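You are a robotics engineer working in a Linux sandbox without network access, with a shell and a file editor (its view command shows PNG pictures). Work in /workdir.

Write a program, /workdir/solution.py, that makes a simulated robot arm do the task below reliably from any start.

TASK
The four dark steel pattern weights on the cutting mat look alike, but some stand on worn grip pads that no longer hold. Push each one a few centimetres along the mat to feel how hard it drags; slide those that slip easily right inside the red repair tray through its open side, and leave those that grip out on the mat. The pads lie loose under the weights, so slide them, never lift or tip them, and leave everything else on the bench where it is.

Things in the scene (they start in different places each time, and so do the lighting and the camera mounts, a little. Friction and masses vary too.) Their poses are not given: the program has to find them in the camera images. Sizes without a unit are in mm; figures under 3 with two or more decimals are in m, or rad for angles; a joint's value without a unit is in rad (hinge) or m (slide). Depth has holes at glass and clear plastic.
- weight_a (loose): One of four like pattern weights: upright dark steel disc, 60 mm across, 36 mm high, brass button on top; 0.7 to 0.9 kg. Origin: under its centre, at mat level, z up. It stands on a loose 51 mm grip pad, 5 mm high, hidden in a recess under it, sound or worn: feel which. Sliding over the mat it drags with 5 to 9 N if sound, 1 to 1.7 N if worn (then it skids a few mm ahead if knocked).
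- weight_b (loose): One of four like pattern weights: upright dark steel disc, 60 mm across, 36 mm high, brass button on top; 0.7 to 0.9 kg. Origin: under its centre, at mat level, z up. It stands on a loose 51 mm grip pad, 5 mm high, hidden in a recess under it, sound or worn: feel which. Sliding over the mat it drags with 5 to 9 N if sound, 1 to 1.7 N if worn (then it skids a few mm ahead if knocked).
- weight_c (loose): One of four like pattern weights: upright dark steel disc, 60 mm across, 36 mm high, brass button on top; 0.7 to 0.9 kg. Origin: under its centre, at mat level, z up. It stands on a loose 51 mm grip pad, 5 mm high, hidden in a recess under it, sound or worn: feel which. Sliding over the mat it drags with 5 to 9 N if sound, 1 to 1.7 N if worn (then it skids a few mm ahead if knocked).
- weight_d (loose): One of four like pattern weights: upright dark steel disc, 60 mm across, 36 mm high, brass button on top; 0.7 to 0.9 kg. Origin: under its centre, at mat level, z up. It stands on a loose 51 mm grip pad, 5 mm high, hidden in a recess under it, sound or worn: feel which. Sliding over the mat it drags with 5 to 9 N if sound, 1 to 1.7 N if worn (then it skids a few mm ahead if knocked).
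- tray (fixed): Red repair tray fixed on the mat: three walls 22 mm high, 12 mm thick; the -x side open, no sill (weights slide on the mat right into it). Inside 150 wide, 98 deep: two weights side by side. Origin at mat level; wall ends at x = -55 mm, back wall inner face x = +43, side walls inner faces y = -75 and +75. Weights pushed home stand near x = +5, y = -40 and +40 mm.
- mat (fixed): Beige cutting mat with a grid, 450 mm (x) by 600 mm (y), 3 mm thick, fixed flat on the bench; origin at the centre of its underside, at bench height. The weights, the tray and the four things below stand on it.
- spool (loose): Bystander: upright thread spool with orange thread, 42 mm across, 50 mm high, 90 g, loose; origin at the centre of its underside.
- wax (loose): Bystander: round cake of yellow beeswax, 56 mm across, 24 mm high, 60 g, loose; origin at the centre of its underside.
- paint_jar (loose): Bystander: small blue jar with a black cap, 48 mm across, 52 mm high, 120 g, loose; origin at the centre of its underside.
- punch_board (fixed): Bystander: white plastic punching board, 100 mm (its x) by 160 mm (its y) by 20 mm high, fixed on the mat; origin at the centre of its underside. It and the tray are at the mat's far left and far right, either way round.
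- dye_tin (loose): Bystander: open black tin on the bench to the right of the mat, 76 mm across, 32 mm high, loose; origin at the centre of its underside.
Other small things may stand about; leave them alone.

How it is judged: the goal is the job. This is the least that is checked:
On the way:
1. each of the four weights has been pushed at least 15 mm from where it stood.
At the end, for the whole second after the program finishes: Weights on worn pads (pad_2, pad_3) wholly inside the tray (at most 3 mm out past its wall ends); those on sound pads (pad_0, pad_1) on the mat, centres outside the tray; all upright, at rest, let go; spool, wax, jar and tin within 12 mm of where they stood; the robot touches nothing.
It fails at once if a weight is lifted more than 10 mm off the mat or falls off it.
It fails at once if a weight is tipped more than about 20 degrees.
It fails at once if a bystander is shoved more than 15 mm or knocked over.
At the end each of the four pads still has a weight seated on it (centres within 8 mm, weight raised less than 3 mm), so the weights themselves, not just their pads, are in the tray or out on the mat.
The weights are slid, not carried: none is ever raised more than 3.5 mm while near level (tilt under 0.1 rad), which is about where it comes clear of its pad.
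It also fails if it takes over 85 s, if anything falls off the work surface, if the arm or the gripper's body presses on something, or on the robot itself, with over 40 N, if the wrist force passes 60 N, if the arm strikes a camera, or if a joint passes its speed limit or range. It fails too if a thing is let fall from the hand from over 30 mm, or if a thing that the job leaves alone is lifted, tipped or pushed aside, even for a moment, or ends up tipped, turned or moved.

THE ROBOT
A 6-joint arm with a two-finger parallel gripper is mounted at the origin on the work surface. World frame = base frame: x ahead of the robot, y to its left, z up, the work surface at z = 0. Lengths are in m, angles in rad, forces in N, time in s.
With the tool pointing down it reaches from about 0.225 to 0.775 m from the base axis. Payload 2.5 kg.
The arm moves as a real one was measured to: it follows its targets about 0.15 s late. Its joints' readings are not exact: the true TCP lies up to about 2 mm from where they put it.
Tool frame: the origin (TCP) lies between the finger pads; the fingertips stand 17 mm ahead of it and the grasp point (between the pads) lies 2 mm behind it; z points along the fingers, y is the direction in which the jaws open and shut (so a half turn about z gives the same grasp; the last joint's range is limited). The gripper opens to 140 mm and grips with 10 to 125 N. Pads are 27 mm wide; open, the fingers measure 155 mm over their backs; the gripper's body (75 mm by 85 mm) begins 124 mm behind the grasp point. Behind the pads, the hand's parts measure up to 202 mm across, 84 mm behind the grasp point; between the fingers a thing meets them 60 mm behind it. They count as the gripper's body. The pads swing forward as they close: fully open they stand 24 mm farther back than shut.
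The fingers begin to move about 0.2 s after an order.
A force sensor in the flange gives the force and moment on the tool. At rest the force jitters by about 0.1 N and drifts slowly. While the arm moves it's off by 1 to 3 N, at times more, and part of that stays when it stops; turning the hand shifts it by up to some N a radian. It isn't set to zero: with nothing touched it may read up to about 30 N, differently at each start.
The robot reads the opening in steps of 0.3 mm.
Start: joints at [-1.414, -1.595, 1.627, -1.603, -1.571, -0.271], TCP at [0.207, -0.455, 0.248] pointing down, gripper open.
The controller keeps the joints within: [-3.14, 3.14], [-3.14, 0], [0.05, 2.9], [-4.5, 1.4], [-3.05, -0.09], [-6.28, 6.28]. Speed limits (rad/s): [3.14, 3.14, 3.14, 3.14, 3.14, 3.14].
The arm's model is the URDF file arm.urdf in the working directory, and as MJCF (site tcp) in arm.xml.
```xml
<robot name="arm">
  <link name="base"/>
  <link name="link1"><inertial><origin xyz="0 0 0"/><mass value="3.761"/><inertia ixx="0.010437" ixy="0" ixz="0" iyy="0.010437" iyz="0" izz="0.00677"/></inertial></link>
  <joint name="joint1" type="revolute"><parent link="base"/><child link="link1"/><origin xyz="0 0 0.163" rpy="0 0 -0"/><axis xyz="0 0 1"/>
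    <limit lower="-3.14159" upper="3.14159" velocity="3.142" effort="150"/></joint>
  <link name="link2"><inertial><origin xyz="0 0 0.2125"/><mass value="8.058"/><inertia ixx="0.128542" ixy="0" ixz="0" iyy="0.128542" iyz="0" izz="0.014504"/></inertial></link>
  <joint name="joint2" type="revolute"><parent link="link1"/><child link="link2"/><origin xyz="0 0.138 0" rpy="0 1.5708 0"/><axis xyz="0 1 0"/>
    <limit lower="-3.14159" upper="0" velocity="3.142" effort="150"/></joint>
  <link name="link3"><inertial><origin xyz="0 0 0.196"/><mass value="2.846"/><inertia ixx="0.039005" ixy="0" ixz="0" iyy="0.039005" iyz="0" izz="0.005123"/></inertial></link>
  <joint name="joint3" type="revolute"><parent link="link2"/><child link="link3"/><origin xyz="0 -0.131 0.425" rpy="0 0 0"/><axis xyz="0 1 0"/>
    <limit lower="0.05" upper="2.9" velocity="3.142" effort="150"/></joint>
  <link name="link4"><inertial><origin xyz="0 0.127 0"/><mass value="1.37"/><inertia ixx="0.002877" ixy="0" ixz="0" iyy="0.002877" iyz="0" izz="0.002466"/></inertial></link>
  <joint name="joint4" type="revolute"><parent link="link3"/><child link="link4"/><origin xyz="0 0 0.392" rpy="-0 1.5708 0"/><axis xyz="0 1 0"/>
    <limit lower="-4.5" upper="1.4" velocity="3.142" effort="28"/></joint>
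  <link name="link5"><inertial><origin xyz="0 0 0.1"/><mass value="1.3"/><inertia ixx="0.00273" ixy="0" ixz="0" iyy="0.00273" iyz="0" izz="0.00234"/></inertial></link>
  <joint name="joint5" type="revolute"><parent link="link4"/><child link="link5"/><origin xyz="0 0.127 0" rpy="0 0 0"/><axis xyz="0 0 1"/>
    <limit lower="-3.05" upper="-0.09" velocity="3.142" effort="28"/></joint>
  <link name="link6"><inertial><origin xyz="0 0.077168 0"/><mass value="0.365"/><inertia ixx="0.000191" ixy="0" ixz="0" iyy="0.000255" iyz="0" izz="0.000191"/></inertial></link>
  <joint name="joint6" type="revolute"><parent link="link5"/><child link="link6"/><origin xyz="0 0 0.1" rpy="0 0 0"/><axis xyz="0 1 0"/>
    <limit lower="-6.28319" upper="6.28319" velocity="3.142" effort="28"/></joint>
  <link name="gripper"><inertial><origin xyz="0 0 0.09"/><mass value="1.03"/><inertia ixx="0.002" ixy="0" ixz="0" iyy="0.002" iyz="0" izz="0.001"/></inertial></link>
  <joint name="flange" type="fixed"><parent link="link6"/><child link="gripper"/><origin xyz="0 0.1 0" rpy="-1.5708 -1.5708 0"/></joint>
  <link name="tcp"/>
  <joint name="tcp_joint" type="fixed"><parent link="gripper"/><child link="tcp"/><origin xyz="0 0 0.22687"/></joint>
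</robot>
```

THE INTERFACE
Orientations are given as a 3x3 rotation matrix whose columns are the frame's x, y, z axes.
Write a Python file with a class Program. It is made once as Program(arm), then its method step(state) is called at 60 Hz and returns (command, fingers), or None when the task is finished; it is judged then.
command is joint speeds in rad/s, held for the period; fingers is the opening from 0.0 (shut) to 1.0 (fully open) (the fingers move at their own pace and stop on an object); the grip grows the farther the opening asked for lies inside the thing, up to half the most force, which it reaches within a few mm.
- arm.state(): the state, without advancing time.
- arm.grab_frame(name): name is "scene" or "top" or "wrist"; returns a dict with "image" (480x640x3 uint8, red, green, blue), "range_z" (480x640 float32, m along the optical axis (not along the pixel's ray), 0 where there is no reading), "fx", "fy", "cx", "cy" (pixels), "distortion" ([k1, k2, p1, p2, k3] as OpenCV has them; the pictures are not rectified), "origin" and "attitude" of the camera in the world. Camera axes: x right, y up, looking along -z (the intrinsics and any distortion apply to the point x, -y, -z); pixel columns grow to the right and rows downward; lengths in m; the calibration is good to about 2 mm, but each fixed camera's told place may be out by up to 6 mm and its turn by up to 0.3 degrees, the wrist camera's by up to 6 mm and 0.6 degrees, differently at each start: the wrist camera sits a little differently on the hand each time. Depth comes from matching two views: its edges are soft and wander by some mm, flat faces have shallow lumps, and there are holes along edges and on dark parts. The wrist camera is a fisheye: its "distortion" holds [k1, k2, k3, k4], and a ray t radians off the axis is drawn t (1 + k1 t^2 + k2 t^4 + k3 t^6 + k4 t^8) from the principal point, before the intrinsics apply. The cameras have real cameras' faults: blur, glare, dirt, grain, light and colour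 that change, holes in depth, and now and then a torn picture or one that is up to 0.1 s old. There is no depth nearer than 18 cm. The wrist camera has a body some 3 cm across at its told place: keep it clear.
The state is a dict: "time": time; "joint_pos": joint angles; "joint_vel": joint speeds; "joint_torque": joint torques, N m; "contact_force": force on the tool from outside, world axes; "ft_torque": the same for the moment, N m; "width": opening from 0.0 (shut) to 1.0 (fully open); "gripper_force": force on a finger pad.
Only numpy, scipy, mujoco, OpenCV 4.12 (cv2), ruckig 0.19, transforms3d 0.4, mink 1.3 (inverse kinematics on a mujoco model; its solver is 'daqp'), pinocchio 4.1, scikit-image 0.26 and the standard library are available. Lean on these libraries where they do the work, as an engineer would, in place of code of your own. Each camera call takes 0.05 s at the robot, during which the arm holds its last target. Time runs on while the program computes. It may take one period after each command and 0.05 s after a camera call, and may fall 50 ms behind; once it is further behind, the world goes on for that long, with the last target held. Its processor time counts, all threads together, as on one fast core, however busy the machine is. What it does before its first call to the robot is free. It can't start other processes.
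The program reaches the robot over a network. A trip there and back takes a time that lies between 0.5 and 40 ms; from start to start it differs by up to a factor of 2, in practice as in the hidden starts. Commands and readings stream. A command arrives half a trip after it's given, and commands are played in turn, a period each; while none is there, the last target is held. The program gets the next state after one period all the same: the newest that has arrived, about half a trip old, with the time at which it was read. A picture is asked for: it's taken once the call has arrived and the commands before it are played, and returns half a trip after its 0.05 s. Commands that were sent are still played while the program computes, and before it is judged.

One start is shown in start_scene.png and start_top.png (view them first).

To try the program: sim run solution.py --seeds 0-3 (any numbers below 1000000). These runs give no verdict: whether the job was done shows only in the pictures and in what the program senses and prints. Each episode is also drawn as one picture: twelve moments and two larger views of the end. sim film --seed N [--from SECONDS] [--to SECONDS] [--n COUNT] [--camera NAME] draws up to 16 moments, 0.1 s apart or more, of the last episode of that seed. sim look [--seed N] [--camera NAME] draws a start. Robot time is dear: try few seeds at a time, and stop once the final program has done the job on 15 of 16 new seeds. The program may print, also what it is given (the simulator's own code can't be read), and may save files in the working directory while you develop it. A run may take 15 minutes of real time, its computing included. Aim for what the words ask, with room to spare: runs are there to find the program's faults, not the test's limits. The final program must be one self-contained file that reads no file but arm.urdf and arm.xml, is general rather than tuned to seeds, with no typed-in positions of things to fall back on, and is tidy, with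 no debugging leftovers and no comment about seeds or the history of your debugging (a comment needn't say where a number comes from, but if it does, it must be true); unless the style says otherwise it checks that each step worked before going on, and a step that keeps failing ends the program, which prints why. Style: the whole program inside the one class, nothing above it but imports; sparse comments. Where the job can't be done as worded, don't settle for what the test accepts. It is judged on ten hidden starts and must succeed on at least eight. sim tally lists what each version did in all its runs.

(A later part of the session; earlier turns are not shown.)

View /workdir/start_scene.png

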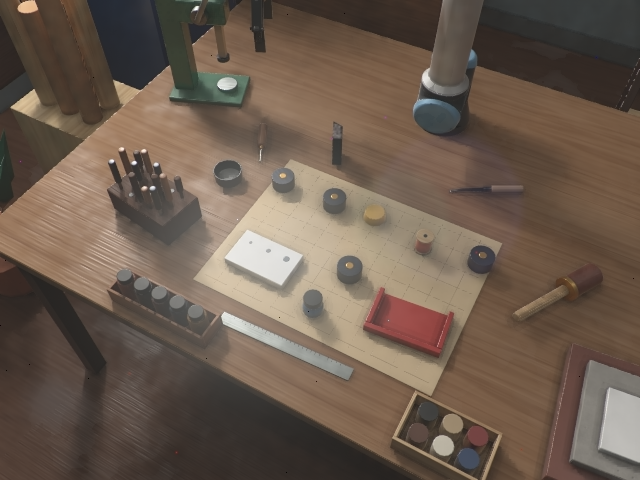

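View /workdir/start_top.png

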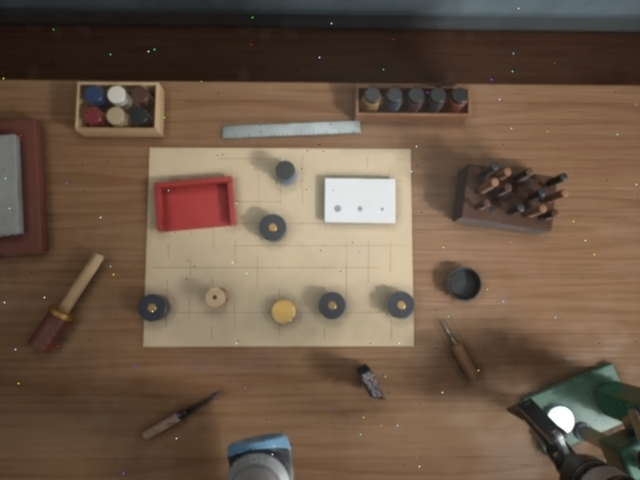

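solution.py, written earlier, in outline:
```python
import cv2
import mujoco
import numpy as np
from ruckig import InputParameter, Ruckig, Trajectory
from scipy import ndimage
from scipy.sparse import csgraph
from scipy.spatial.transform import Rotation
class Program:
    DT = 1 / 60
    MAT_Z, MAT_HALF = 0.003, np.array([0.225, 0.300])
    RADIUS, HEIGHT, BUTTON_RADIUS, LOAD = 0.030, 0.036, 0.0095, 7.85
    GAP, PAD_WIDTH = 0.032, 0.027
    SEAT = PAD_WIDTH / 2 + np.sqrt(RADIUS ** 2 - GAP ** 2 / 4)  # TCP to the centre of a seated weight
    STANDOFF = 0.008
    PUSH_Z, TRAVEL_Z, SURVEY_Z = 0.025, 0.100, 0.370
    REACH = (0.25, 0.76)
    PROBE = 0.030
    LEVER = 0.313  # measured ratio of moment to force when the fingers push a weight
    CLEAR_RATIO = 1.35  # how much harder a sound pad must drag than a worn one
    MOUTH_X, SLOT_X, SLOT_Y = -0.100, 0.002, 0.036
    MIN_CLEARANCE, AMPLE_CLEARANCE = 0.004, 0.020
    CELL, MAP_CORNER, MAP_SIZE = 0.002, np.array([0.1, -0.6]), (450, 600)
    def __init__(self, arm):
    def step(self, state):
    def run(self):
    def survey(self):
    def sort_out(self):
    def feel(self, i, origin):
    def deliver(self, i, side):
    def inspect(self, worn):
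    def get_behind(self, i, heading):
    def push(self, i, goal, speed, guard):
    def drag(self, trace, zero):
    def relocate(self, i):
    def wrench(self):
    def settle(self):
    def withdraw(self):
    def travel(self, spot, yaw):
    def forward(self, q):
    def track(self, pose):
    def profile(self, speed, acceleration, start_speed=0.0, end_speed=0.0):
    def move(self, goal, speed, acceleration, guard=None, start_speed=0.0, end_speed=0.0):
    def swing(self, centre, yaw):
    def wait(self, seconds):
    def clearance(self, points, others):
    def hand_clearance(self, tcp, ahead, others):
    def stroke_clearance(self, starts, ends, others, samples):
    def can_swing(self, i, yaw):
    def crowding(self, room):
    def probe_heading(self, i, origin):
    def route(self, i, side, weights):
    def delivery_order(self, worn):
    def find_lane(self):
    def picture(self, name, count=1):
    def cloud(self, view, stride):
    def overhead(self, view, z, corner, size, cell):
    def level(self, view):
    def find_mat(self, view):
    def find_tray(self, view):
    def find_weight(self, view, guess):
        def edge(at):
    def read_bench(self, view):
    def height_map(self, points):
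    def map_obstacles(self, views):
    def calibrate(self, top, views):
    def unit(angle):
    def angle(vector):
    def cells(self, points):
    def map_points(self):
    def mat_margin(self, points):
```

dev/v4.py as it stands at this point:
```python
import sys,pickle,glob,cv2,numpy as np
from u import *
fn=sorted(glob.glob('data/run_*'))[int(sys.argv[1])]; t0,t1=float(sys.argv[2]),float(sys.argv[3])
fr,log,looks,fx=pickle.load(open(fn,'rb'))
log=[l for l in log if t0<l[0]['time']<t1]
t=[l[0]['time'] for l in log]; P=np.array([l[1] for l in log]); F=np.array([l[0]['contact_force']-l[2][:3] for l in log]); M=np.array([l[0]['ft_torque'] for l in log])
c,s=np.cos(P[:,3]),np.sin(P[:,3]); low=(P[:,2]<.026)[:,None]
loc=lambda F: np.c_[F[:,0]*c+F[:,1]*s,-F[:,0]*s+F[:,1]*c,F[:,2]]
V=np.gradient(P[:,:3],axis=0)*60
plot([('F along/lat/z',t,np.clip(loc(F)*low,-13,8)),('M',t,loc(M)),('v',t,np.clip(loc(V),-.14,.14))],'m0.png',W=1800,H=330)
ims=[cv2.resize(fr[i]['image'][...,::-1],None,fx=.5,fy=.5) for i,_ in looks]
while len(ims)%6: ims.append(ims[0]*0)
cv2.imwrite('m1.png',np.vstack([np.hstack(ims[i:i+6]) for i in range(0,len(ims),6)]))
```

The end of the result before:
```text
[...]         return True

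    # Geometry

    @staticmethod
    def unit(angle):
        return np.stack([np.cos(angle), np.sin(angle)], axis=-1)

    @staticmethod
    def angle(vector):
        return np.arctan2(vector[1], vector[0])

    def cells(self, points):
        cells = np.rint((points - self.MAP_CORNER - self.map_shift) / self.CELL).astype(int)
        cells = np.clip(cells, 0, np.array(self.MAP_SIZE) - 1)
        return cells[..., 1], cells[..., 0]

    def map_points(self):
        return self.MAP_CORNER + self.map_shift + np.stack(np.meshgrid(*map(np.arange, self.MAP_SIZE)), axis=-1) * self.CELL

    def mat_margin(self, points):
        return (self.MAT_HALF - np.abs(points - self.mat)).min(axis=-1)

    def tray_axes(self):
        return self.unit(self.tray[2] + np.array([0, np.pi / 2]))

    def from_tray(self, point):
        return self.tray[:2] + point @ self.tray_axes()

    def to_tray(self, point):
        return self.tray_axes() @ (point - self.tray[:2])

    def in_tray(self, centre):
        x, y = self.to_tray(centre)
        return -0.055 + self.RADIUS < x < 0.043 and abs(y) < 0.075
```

```bash
cd /workdir; sed -i "s/-13,8)/-15,10)/" dev/v4.py; python dev/v4.py 4 7 17; cat > dev/v9.py <<'E'
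import sys,pickle,glob,numpy as np
sys.path.insert(0,'.')
from solution import Program
from scipy import ndimage
p=Program(None)
for fn in sorted(glob.glob('data/run_*')):
    fr,log,looks,fx=pickle.load(open(fn,'rb'))
    P=np.array([l[1] for l in log]); F=np.array([np.r_[l[0]['contact_force'],l[0]['ft_torque']]-np.resize(l[2],6) for l in log])
    v=np.linalg.norm(np.gradient(P[:,:2],axis=0),axis=1)*60
    lab,n=ndimage.label((abs(v-.035)<.002)&(P[:,2]<.026))
    for k in range(1,n+1):
        ii=np.nonzero(lab==k)[0]
        if len(ii)<40: continue
        ii=ii[-30:]+10; z=[p.forward(log[i][0]['joint_pos'])[0][2] for i in ii]
        print('r %.2f radial %5.2f  D %5.1f Fz %5.1f  dz %.2f mm'%(np.hypot(*P[ii[0],:2]),np.cos(P[ii[0],3]-np.arctan2(P[ii[0],1],P[ii[0],0])),np.linalg.norm(F[ii,3:5].mean(0))/.313,F[ii,2].mean(),(np.mean(z)-.025)*1e3))
E
python dev/v9.py | sort -k4 -n
```

View /workdir/m0.png

```text
r 0.49 radial -0.99  D   2.6 Fz  -0.1  dz 0.21 mm
r 0.48 radial -0.95  D   5.0 Fz  -2.0  dz 0.24 mm
r 0.55 radial -0.90  D   5.1 Fz  -1.7  dz 0.23 mm
r 0.47 radial -0.87  D   2.2 Fz  -1.2  dz 0.11 mm
r 0.55 radial -0.87  D   5.1 Fz  -0.7  dz 0.25 mm
r 0.55 radial -0.85  D   2.2 Fz  -0.8  dz 0.09 mm
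r 0.54 radial -0.83  D   4.9 Fz  -1.0  dz 0.25 mm
r 0.50 radial -0.82  D   5.6 Fz  -0.8  dz 0.32 mm
r 0.52 radial -0.74  D   6.1 Fz  -0.6  dz 0.24 mm
r 0.48 radial -0.69  D   2.3 Fz  -0.4  dz 0.12 mm
r 0.54 radial -0.66  D   2.1 Fz  -1.2  dz 0.04 mm
r 0.54 radial -0.61  D   2.5 Fz   1.2  dz 0.19 mm
r 0.55 radial -0.61  D   4.9 Fz  -1.2  dz 0.20 mm
r 0.49 radial -0.60  D   5.2 Fz  -1.0  dz 0.25 mm
r 0.46 radial -0.59  D   5.4 Fz  -1.8  dz 0.22 mm
r 0.47 radial -0.59  D   2.3 Fz  -0.2  dz 0.14 mm
r 0.49 radial -0.59  D   2.1 Fz  -1.6  dz 0.08 mm
r 0.48 radial -0.53  D   6.4 Fz  -0.9  dz 0.08 mm
r 0.52 radial -0.51  D   3.0 Fz   0.5  dz 0.18 mm
r 0.47 radial -0.41  D   2.5 Fz  -0.7  dz 0.10 mm
r 0.47 radial -0.41  D   2.7 Fz   0.8  dz 0.19 mm
r 0.48 radial -0.35  D   2.8 Fz   0.4  dz 0.03 mm
r 0.48 radial -0.34  D   2.9 Fz   0.1  dz 0.02 mm
r 0.46 radial -0.23  D   2.6 Fz   1.1  dz 0.06 mm
r 0.51 radial -0.07  D   5.6 Fz  -0.7  dz 0.08 mm
r 0.44 radial  0.13  D   9.9 Fz   4.9  dz 0.01 mm
r 0.61 radial  0.20  D   2.8 Fz   0.1  dz -0.05 mm
r 0.45 radial  0.38  D   9.8 Fz   5.8  dz -0.04 mm
r 0.61 radial  0.39  D   8.3 Fz   1.1  dz 0.03 mm
r 0.61 radial  0.41  D   6.8 Fz   1.1  dz 0.03 mm
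r 0.61 radial  0.62  D   2.7 Fz   1.4  dz 0.01 mm
r 0.59 radial  0.82  D  10.4 Fz   5.8  dz -0.21 mm
```

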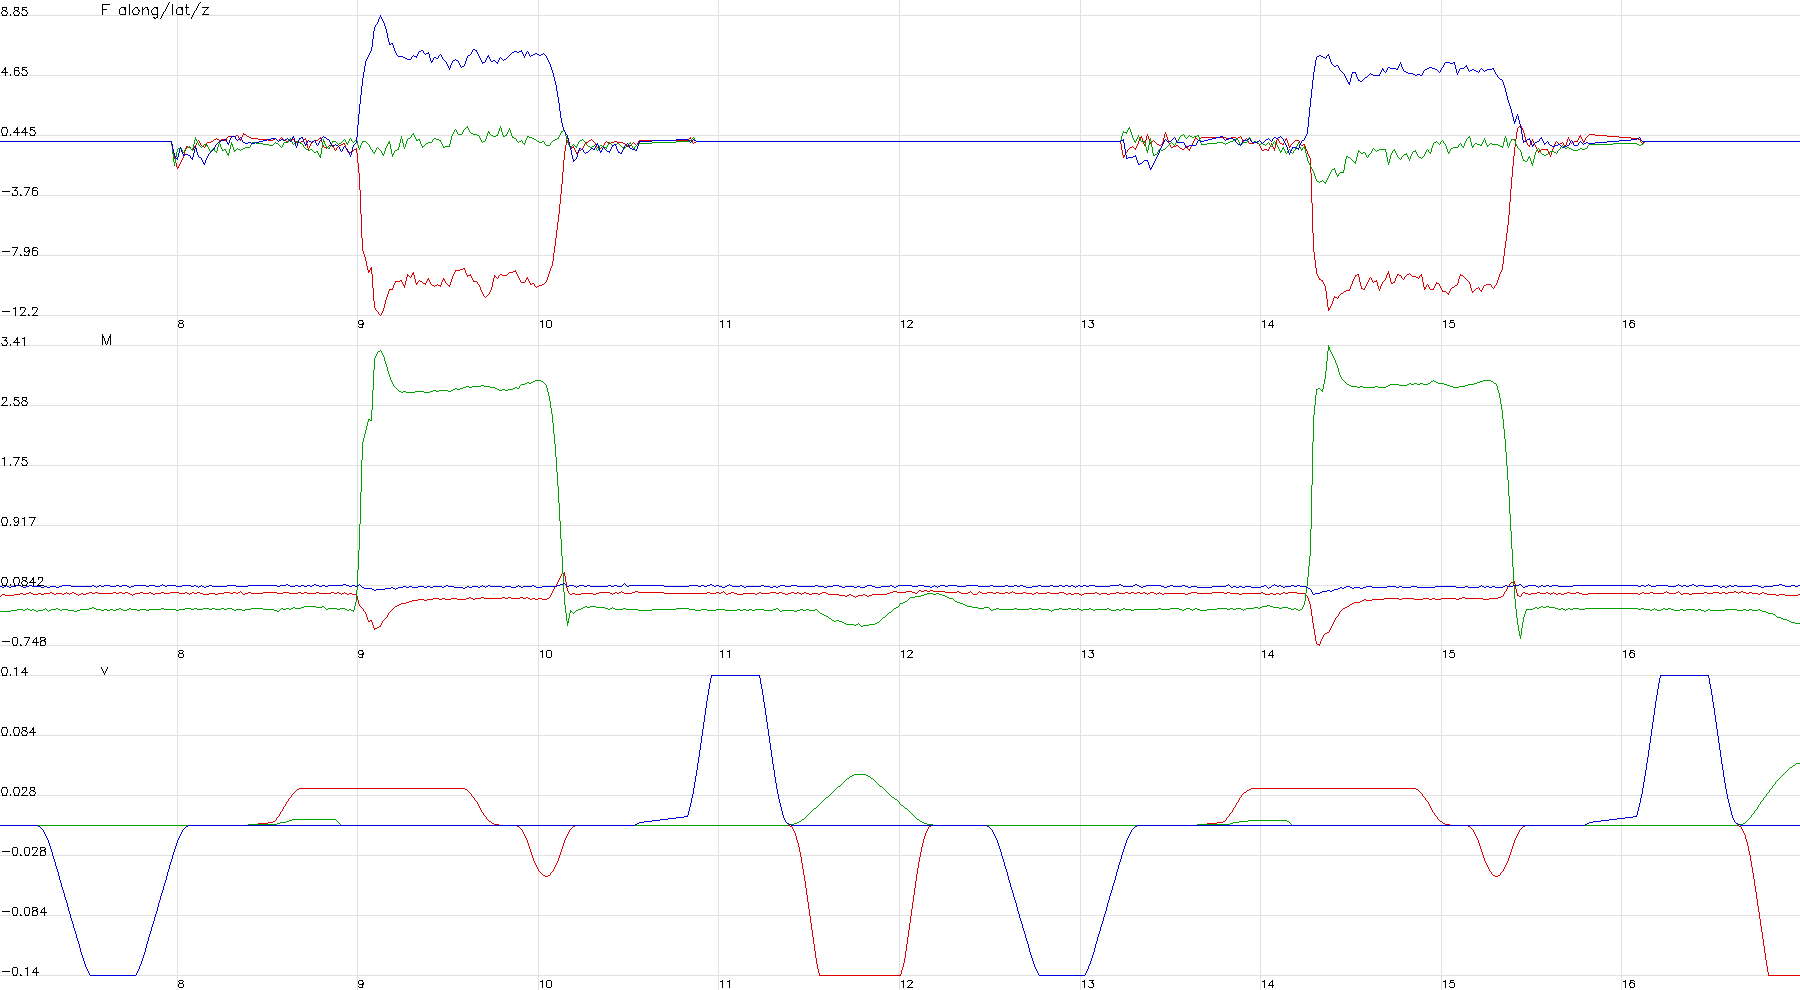

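```bash
cd /workdir; md5sum solution.py; sim run solution.py --seeds 2000-2007 | tee data/final_a.txt
```

```text
8bbf54e571a23507af66fff590a89a4b  solution.py
seed 2000: ran (64.92 s, 1.32 s of it while the program computed)
  peaks (forces smoothed over 0.04 s; joint_speed as a share of its limit): {'wrist_N': 5.89, 'joint_speed': 0.74}
  printed:
    Weight 0: pushed 29 mm, drag 5.6 N.
    Weight 1: pushed 29 mm, drag 2.4 N.
    Weight 2: pushed 30 mm, drag 5.9 N.
    Weight 3: pushed 30 mm, drag 2.4 N.
    Weight 1: at [ 2. 36.] mm in the tray.
    Weight 3: at [  2. -36.] mm in the tray.
    Done: the two weights that slip are in the tray, the two that grip are on the mat.
seed 2001: ran (62.86 s, 1.77 s of it while the program computed)
  peaks (forces smoothed over 0.04 s; joint_speed as a share of its limit): {'wrist_N': 6.49, 'joint_speed': 0.74}
  printed:
    Weight 0: pushed 28 mm, drag 5.7 N.
    Weight 1: pushed 28 mm, drag 3.0 N.
    Weight 2: pushed 29 mm, drag 2.8 N.
    Weight 3: pushed 29 mm, drag 5.7 N.
    Weight 2: at [  1. -37.] mm in the tray.
    Weight 1: at [ 1. 36.] mm in the tray.
    Done: the two weights that slip are in the tray, the two that grip are on the mat.
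seed 2002: ran (56.75 s, 1.92 s of it while the program computed)
  peaks (forces smoothed over 0.04 s; joint_speed as a share of its limit): {'wrist_N': 7.02, 'joint_speed': 0.75}
  printed:
    Weight 0: pushed 28 mm, drag 5.1 N.
    Weight 1: pushed 29 mm, drag 2.6 N.
    Weight 2: pushed 28 mm, drag 2.7 N.
    Weight 3: pushed 28 mm, drag 6.1 N.
    Weight 1: at [ 1. 36.] mm in the tray.
    Weight 2: at [  2. -37.] mm in the tray.
    Done: the two weights that slip are in the tray, the two that grip are on the mat.
seed 2003: ran (58.22 s, 1.29 s of it while the program computed)
  peaks (forces smoothed over 0.04 s; joint_speed as a share of its limit): {'wrist_N': 6.59, 'joint_speed': 0.74}
  printed:
    Weight 0: pushed 28 mm, drag 7.4 N.
    Weight 1: pushed 28 mm, drag 2.6 N.
    Weight 2: pushed 27 mm, drag 6.5 N.
    Weight 3: pushed 29 mm, drag 2.7 N.
    Weight 1: at [  1. -38.] mm in the tray.
    Weight 3: at [ 2. 36.] mm in the tray.
    Done: the two weights that slip are in the tray, the two that grip are on the mat.
seed 2004: ran (60.35 s, 2.09 s of it while the program computed)
  peaks (forces smoothed over 0.04 s; joint_speed as a share of its limit): {'wrist_N': 4.9, 'joint_speed': 0.74}
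  printed:
    Weight 0: pushed 29 mm, drag 2.0 N.
    Weight 1: pushed 29 mm, drag 2.4 N.
    Weight 2: pushed 28 mm, drag 5.2 N.
    Weight 3: pushed 29 mm, drag 5.3 N.
    Weight 0: at [  1. -37.] mm in the tray.
    Weight 1: at [ 1. 36.] mm in the tray.
    Done: the two weights that slip are in the tray, the two that grip are on the mat.
seed 2005: ran (60.53 s, 1.72 s of it while the program computed)
  peaks (forces smoothed over 0.04 s; joint_speed as a share of its limit): {'wrist_N': 4.83, 'joint_speed': 0.75}
  printed:
    Weight 0: pushed 28 mm, drag 2.3 N.
    Weight 1: pushed 28 mm, drag 5.8 N.
    Weight 2: pushed 29 mm, drag 5.4 N.
    Weight 3: pushed 29 mm, drag 2.4 N.
    Weight 0: at [  1. -37.] mm in the tray.
    Weight 3: at [ 2. 35.] mm in the tray.
    Done: the two weights that slip are in the tray, the two that grip are on the mat.
seed 2006: ran (58.65 s, 1.86 s of it while the program computed)
  peaks (forces smoothed over 0.04 s; joint_speed as a share of its limit): {'wrist_N': 4.24, 'joint_speed': 0.74}
  printed:
    Weight 0: pushed 29 mm, drag 5.3 N.
    Weight 1: pushed 29 mm, drag 5.9 N.
    Weight 2: pushed 29 mm, drag 2.5 N.
    Weight 3: pushed 29 mm, drag 2.5 N.
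    Weight 3: at [ 2. 36.] mm in the tray.
    Weight 2: at [  1. -37.] mm in the tray.
    Done: the two weights that slip are in the tray, the two that grip are on the mat.
seed 2007: ran (65.08 s, 2.11 s of it while the program computed)
  peaks (forces smoothed over 0.04 s; joint_speed as a share of its limit): {'wrist_N': 9.14, 'joint_speed': 0.75}
  printed:
    Weight 0: pushed 27 mm, drag 7.1 N.
    Weight 1: pushed 27 mm, drag 7.4 N.
    Weight 2: pushed 28 mm, drag 3.0 N.
    Weight 3: pushed 28 mm, drag 2.9 N.
    Weight 3: at [ 2. 36.] mm in the tray.
    Weight 2: at [  1. -38.] mm in the tray.
    Done: the two weights that slip are in the tray, the two that grip are on the mat.
seed 2000 drawn, picture: /workdir/pics/film_107_2000.png
seed 2001 drawn, picture: /workdir/pics/film_107_2001.png
seed 2002 drawn, picture: /workdir/pics/film_107_2002.png
seed 2003 drawn, picture: /workdir/pics/film_107_2003.png
seed 2004 drawn, picture: /workdir/pics/film_107_2004.png
seed 2005 drawn, picture: /workdir/pics/film_107_2005.png
seed 2006 drawn, picture: /workdir/pics/film_107_2006.png
seed 2007 drawn, picture: /workdir/pics/film_107_2007.png
8 run
```

```bash
cd /workdir; sim run solution.py --seeds 2008-2015 | grep -v drawn | tee data/final_b.txt; sim film --seed 2000 --from 0 --to 70 --n 2 --camera scene; python -c "
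import cv2,glob,os
f=max(glob.glob('pics/*'),key=os.path.getmtime); print(f,cv2.imread(f).shape)"
```

```text
seed 2008: ran (61.93 s, 2.06 s of it while the program computed)
  peaks (forces smoothed over 0.04 s; joint_speed as a share of its limit): {'wrist_N': 5.55, 'joint_speed': 0.74}
  printed:
    Weight 0: pushed 28 mm, drag 6.7 N.
    Weight 1: pushed 29 mm, drag 6.0 N.
    Weight 2: pushed 29 mm, drag 2.9 N.
    Weight 3: pushed 29 mm, drag 2.7 N.
    Weight 3: at [ 2. 36.] mm in the tray.
    Weight 2: at [  1. -36.] mm in the tray.
    Done: the two weights that slip are in the tray, the two that grip are on the mat.
seed 2009: ran (53.33 s, 1.3 s of it while the program computed)
  peaks (forces smoothed over 0.04 s; joint_speed as a share of its limit): {'wrist_N': 6.26, 'joint_speed': 0.75}
  printed:
    Weight 0: pushed 29 mm, drag 2.4 N.
    Weight 1: pushed 29 mm, drag 2.1 N.
    Weight 2: pushed 28 mm, drag 5.3 N.
    Weight 3: pushed 28 mm, drag 5.8 N.
    Weight 1: at [  2. -37.] mm in the tray.
    Weight 0: at [ 2. 35.] mm in the tray.
    Done: the two weights that slip are in the tray, the two that grip are on the mat.
seed 2010: ran (54.63 s, 1.26 s of it while the program computed)
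  peaks (forces smoothed over 0.04 s; joint_speed as a share of its limit): {'wrist_N': 6.86, 'joint_speed': 0.74}
  printed:
    Weight 0: pushed 29 mm, drag 7.4 N.
    Weight 1: pushed 29 mm, drag 3.0 N.
    Weight 2: pushed 29 mm, drag 6.3 N.
    Weight 3: pushed 29 mm, drag 2.7 N.
    Weight 3: at [ 2. 37.] mm in the tray.
    Weight 1: at [  1. -37.] mm in the tray.
    Done: the two weights that slip are in the tray, the two that grip are on the mat.
seed 2011: ran (56.88 s, 1.48 s of it while the program computed)
  peaks (forces smoothed over 0.04 s; joint_speed as a share of its limit): {'wrist_N': 8.6, 'joint_speed': 0.75}
  printed:
    Weight 0: pushed 29 mm, drag 2.6 N.
    Weight 1: pushed 27 mm, drag 6.7 N.
    Weight 2: pushed 28 mm, drag 5.6 N.
    Weight 3: pushed 29 mm, drag 2.4 N.
    Weight 3: at [  1. -38.] mm in the tray.
    Weight 0: at [ 1. 36.] mm in the tray.
    Done: the two weights that slip are in the tray, the two that grip are on the mat.
seed 2012: ran (60.26 s, 1.34 s of it while the program computed)
  peaks (forces smoothed over 0.04 s; joint_speed as a share of its limit): {'wrist_N': 5.52, 'joint_speed': 0.74}
  printed:
    Weight 0: pushed 28 mm, drag 3.1 N.
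    Weight 1: pushed 28 mm, drag 2.6 N.
    Weight 2: pushed 28 mm, drag 6.2 N.
    Weight 3: pushed 28 mm, drag 5.9 N.
    Weight 1: at [  1. -38.] mm in the tray.
    Weight 0: at [ 0. 36.] mm in the tray.
    Done: the two weights that slip are in the tray, the two that grip are on the mat.
seed 2013: ran (60.63 s, 1.26 s of it while the program computed)
  peaks (forces smoothed over 0.04 s; joint_speed as a share of its limit): {'wrist_N': 6.74, 'joint_speed': 0.74}
  printed:
    Weight 0: pushed 29 mm, drag 5.5 N.
    Weight 1: pushed 29 mm, drag 5.9 N.
    Weight 2: pushed 30 mm, drag 2.6 N.
    Weight 3: pushed 30 mm, drag 2.6 N.
    Weight 3: at [  2. -36.] mm in the tray.
    Weight 2: at [ 2. 35.] mm in the tray.
    Done: the two weights that slip are in the tray, the two that grip are on the mat.
seed 2014: ran (52.16 s, 1.35 s of it while the program computed)
  peaks (forces smoothed over 0.04 s; joint_speed as a share of its limit): {'wrist_N': 6.59, 'joint_speed': 0.74}
  printed:
    Weight 0: pushed 28 mm, drag 2.5 N.
    Weight 1: pushed 27 mm, drag 6.1 N.
    Weight 2: pushed 28 mm, drag 2.5 N.
    Weight 3: pushed 29 mm, drag 5.3 N.
    Weight 0: at [  1. -37.] mm in the tray.
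    Weight 2: at [ 2. 36.] mm in the tray.
    Done: the two weights that slip are in the tray, the two that grip are on the mat.
seed 2015: ran (60.16 s, 2.02 s of it while the program computed)
  peaks (forces smoothed over 0.04 s; joint_speed as a share of its limit): {'wrist_N': 6.5, 'joint_speed': 0.74}
  printed:
    Weight 0: pushed 29 mm, drag 2.6 N.
    Weight 1: pushed 28 mm, drag 6.8 N.
    Weight 2: pushed 29 mm, drag 2.7 N.
    Weight 3: pushed 29 mm, drag 7.2 N.
    Weight 0: at [ 2. 36.] mm in the tray.
    Weight 2: at [  1. -36.] mm in the tray.
    Done: the two weights that slip are in the tray, the two that grip are on the mat.
8 run
picture: /workdir/pics/part_0_2000.png
pics/part_0_2000.png (450, 1200, 3)
```

```bash
cd /workdir; for s in $(seq 2000 2015); do sim film --seed $s --from 0 --to 90 --n 2 --camera scene >/dev/null; done; python - <<'E'
import cv2,glob,os,numpy as np
last=lambda p: cv2.imread(max(glob.glob(p),key=os.path.getmtime))
A=[];B=[]
for s in range(2000,2016):
    f=last(f'pics/film_*_{s}.png'); w=cv2.resize(f[675:1125,:600],(480,360)); cv2.putText(w,str(s),(200,350),0,.7,(0,255,255),2); A.append(w)
    p=last(f'pics/part_*_{s}.png'); a,b=p[:,:600],p[:,600:]
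    g=lambda x: cv2.cvtColor(x,6)
    d=np.dstack([g(b),g(b),g(a)])[90:400,130:530]; d=cv2.resize(d,(480,372),interpolation=cv2.INTER_CUBIC); cv2.putText(d,str(s),(5,365),0,.7,(0,255,255),2); B.append(d)
for n,L in (('m0',A),('m1',B)): cv2.imwrite(n+'.png',np.vstack([np.hstack(L[i:i+4]) for i in range(0,16,4)]))
E
sim tally; md5sum solution.py
```

View /workdir/m0.png

View /workdir/m1.png

```text
version 1, dev/cap.py: 2 runs, on seeds 0-1; peak wrist force 1 N, highest fall 0 mm, largest shift of a thing to be left alone 0 mm
version 2, dev/cap2.py: 6 runs, on seeds 2-7; peak wrist force 2 N, highest fall 0 mm, largest shift of a thing to be left alone 0 mm
version 3, dev/logged.py: 2 runs, on seeds 0-1; peak wrist force 6 N, highest fall 0 mm, largest shift of a thing to be left alone 0 mm
version 4, dev/exp.py: 1 runs, on seeds 0; peak wrist force 15 N, highest fall 0 mm, largest shift of a thing to be left alone 0 mm
version 5, dev/logged.py: 4 runs, on seeds 2-5; peak wrist force 12 N, highest fall 0 mm, largest shift of a thing to be left alone 0 mm
version 6, dev/toponly.py: 32 runs, on seeds 100-131; peak wrist force 0 N, highest fall 0 mm, largest shift of a thing to be left alone 0 mm
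version 7, dev/cap3.py: 48 runs, on seeds 100-147; peak wrist force 0 N, highest fall 0 mm, largest shift of a thing to be left alone 0 mm
version 8, dev/logged.py: 4 runs, on seeds 111,116,118,127; peak wrist force 13 N, highest fall 0 mm, largest shift of a thing to be left alone 0 mm
version 9, solution.py as it stands: 16 runs, on seeds 2000-2015; peak wrist force 9 N, highest fall 0 mm, largest shift of a thing to be left alone 0 mm
8bbf54e571a23507af66fff590a89a4b  solution.py
```

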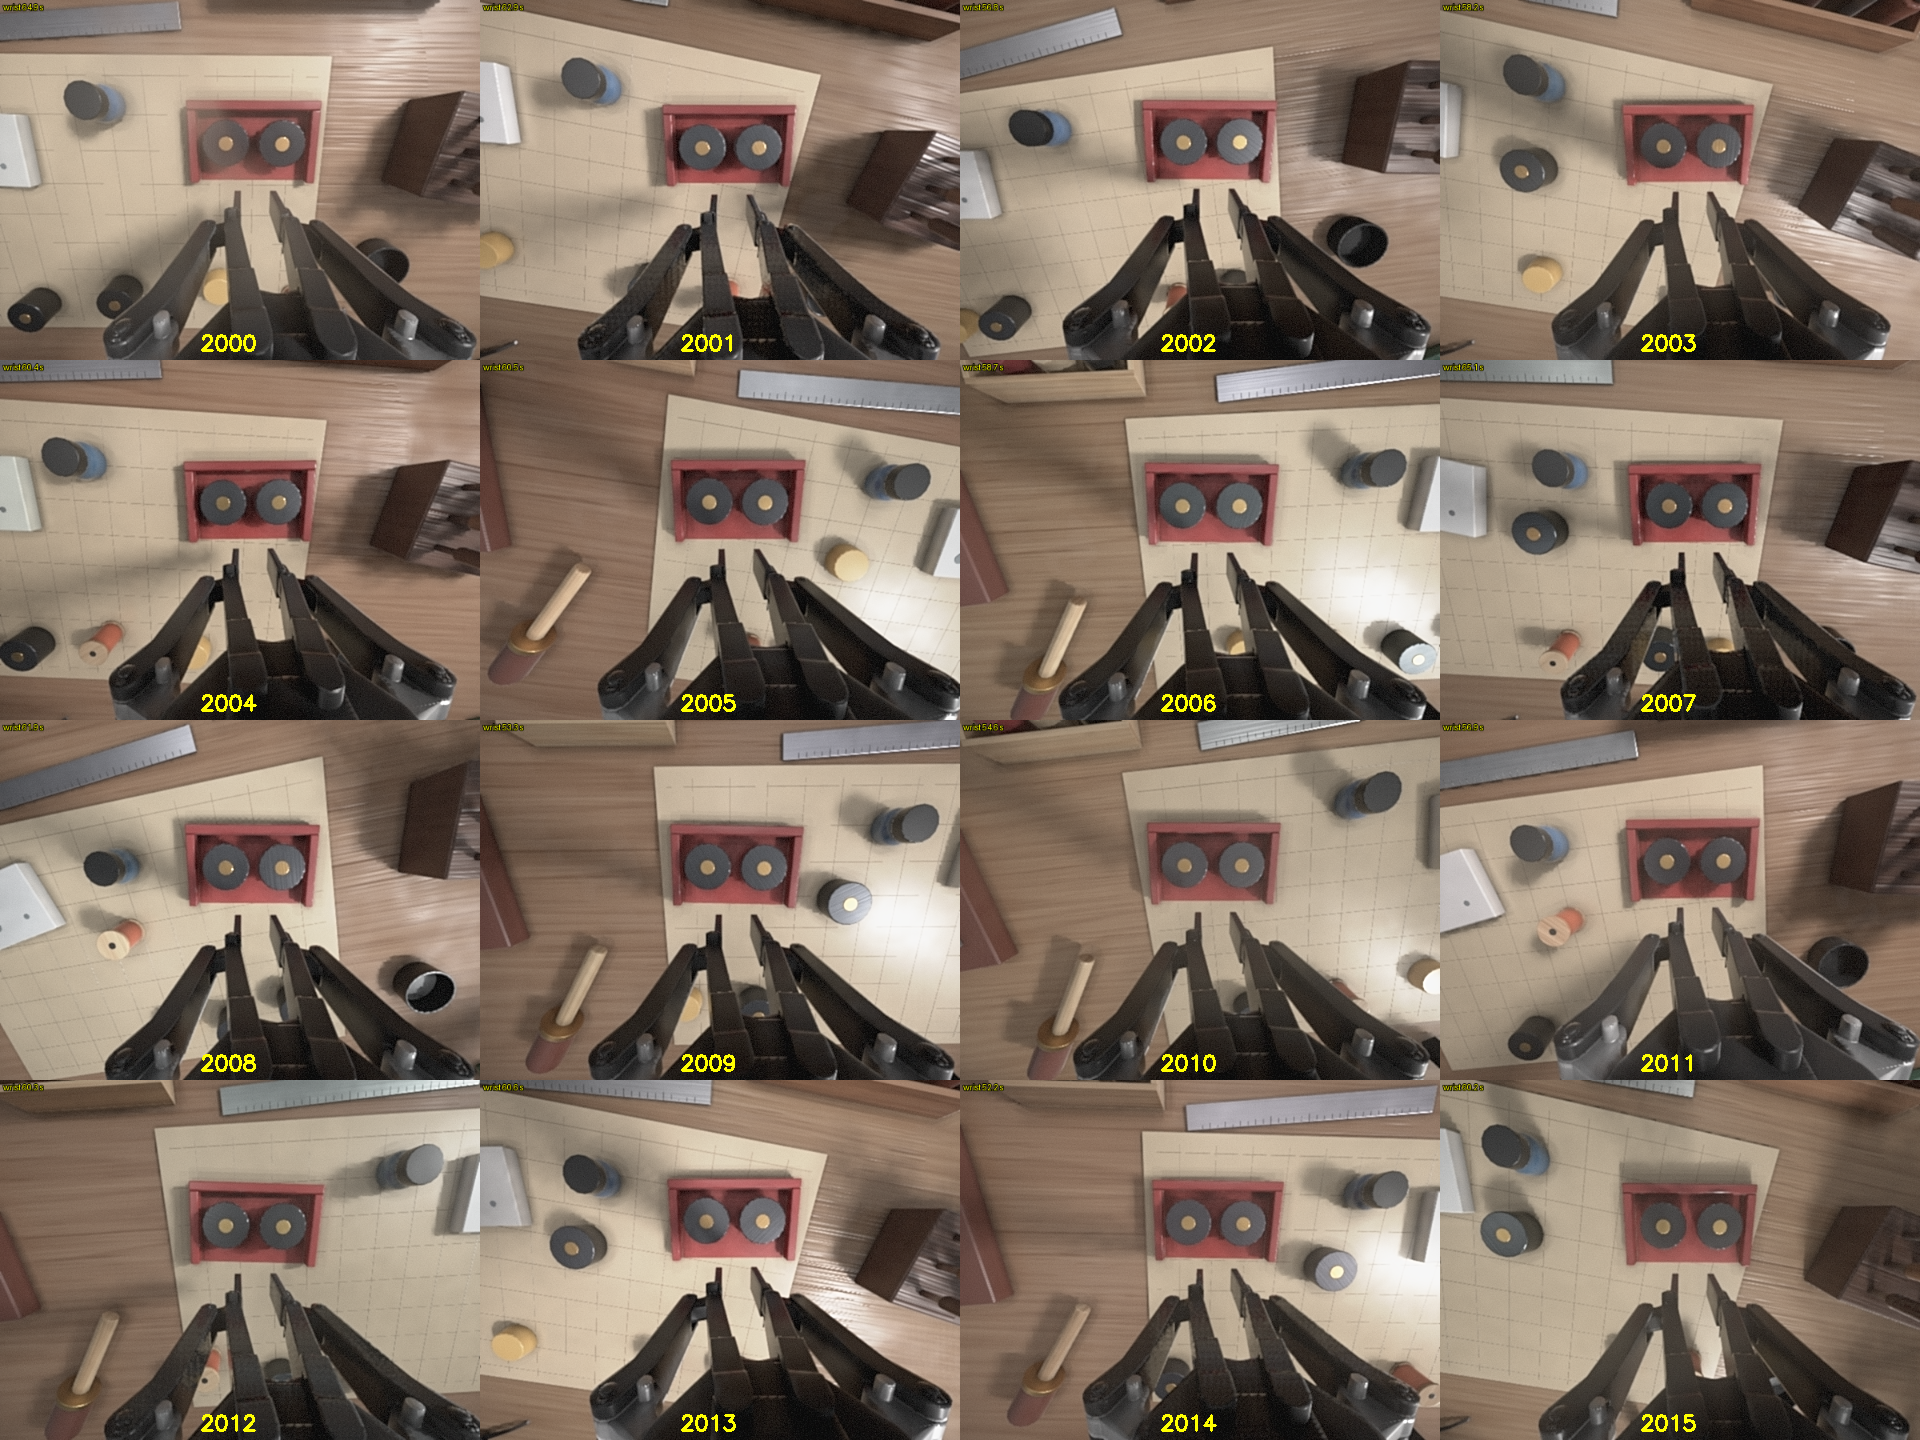

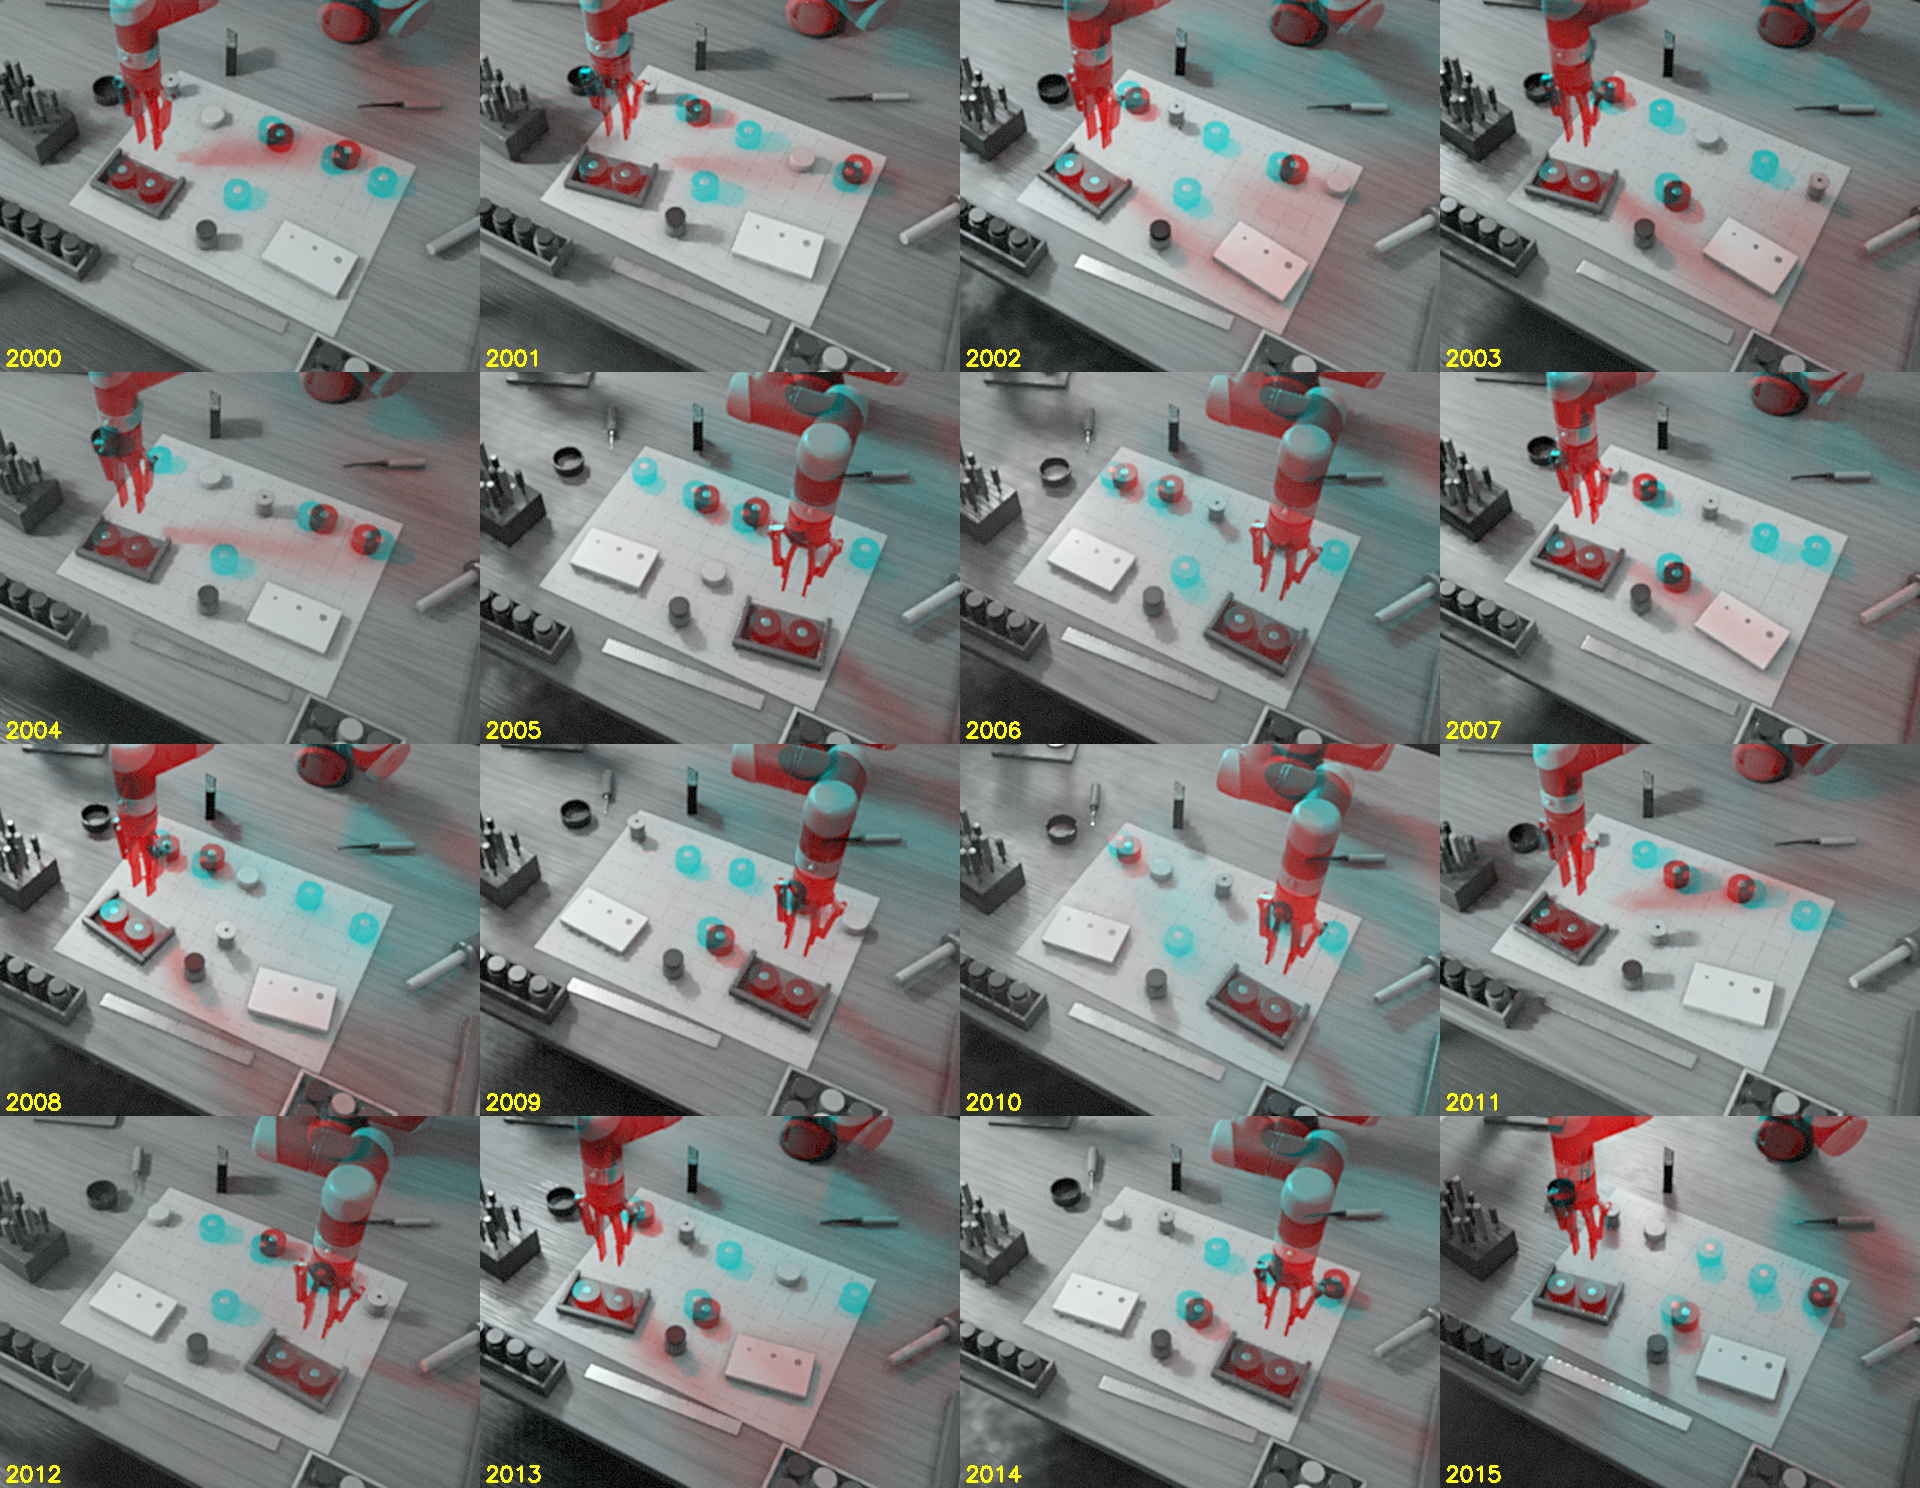

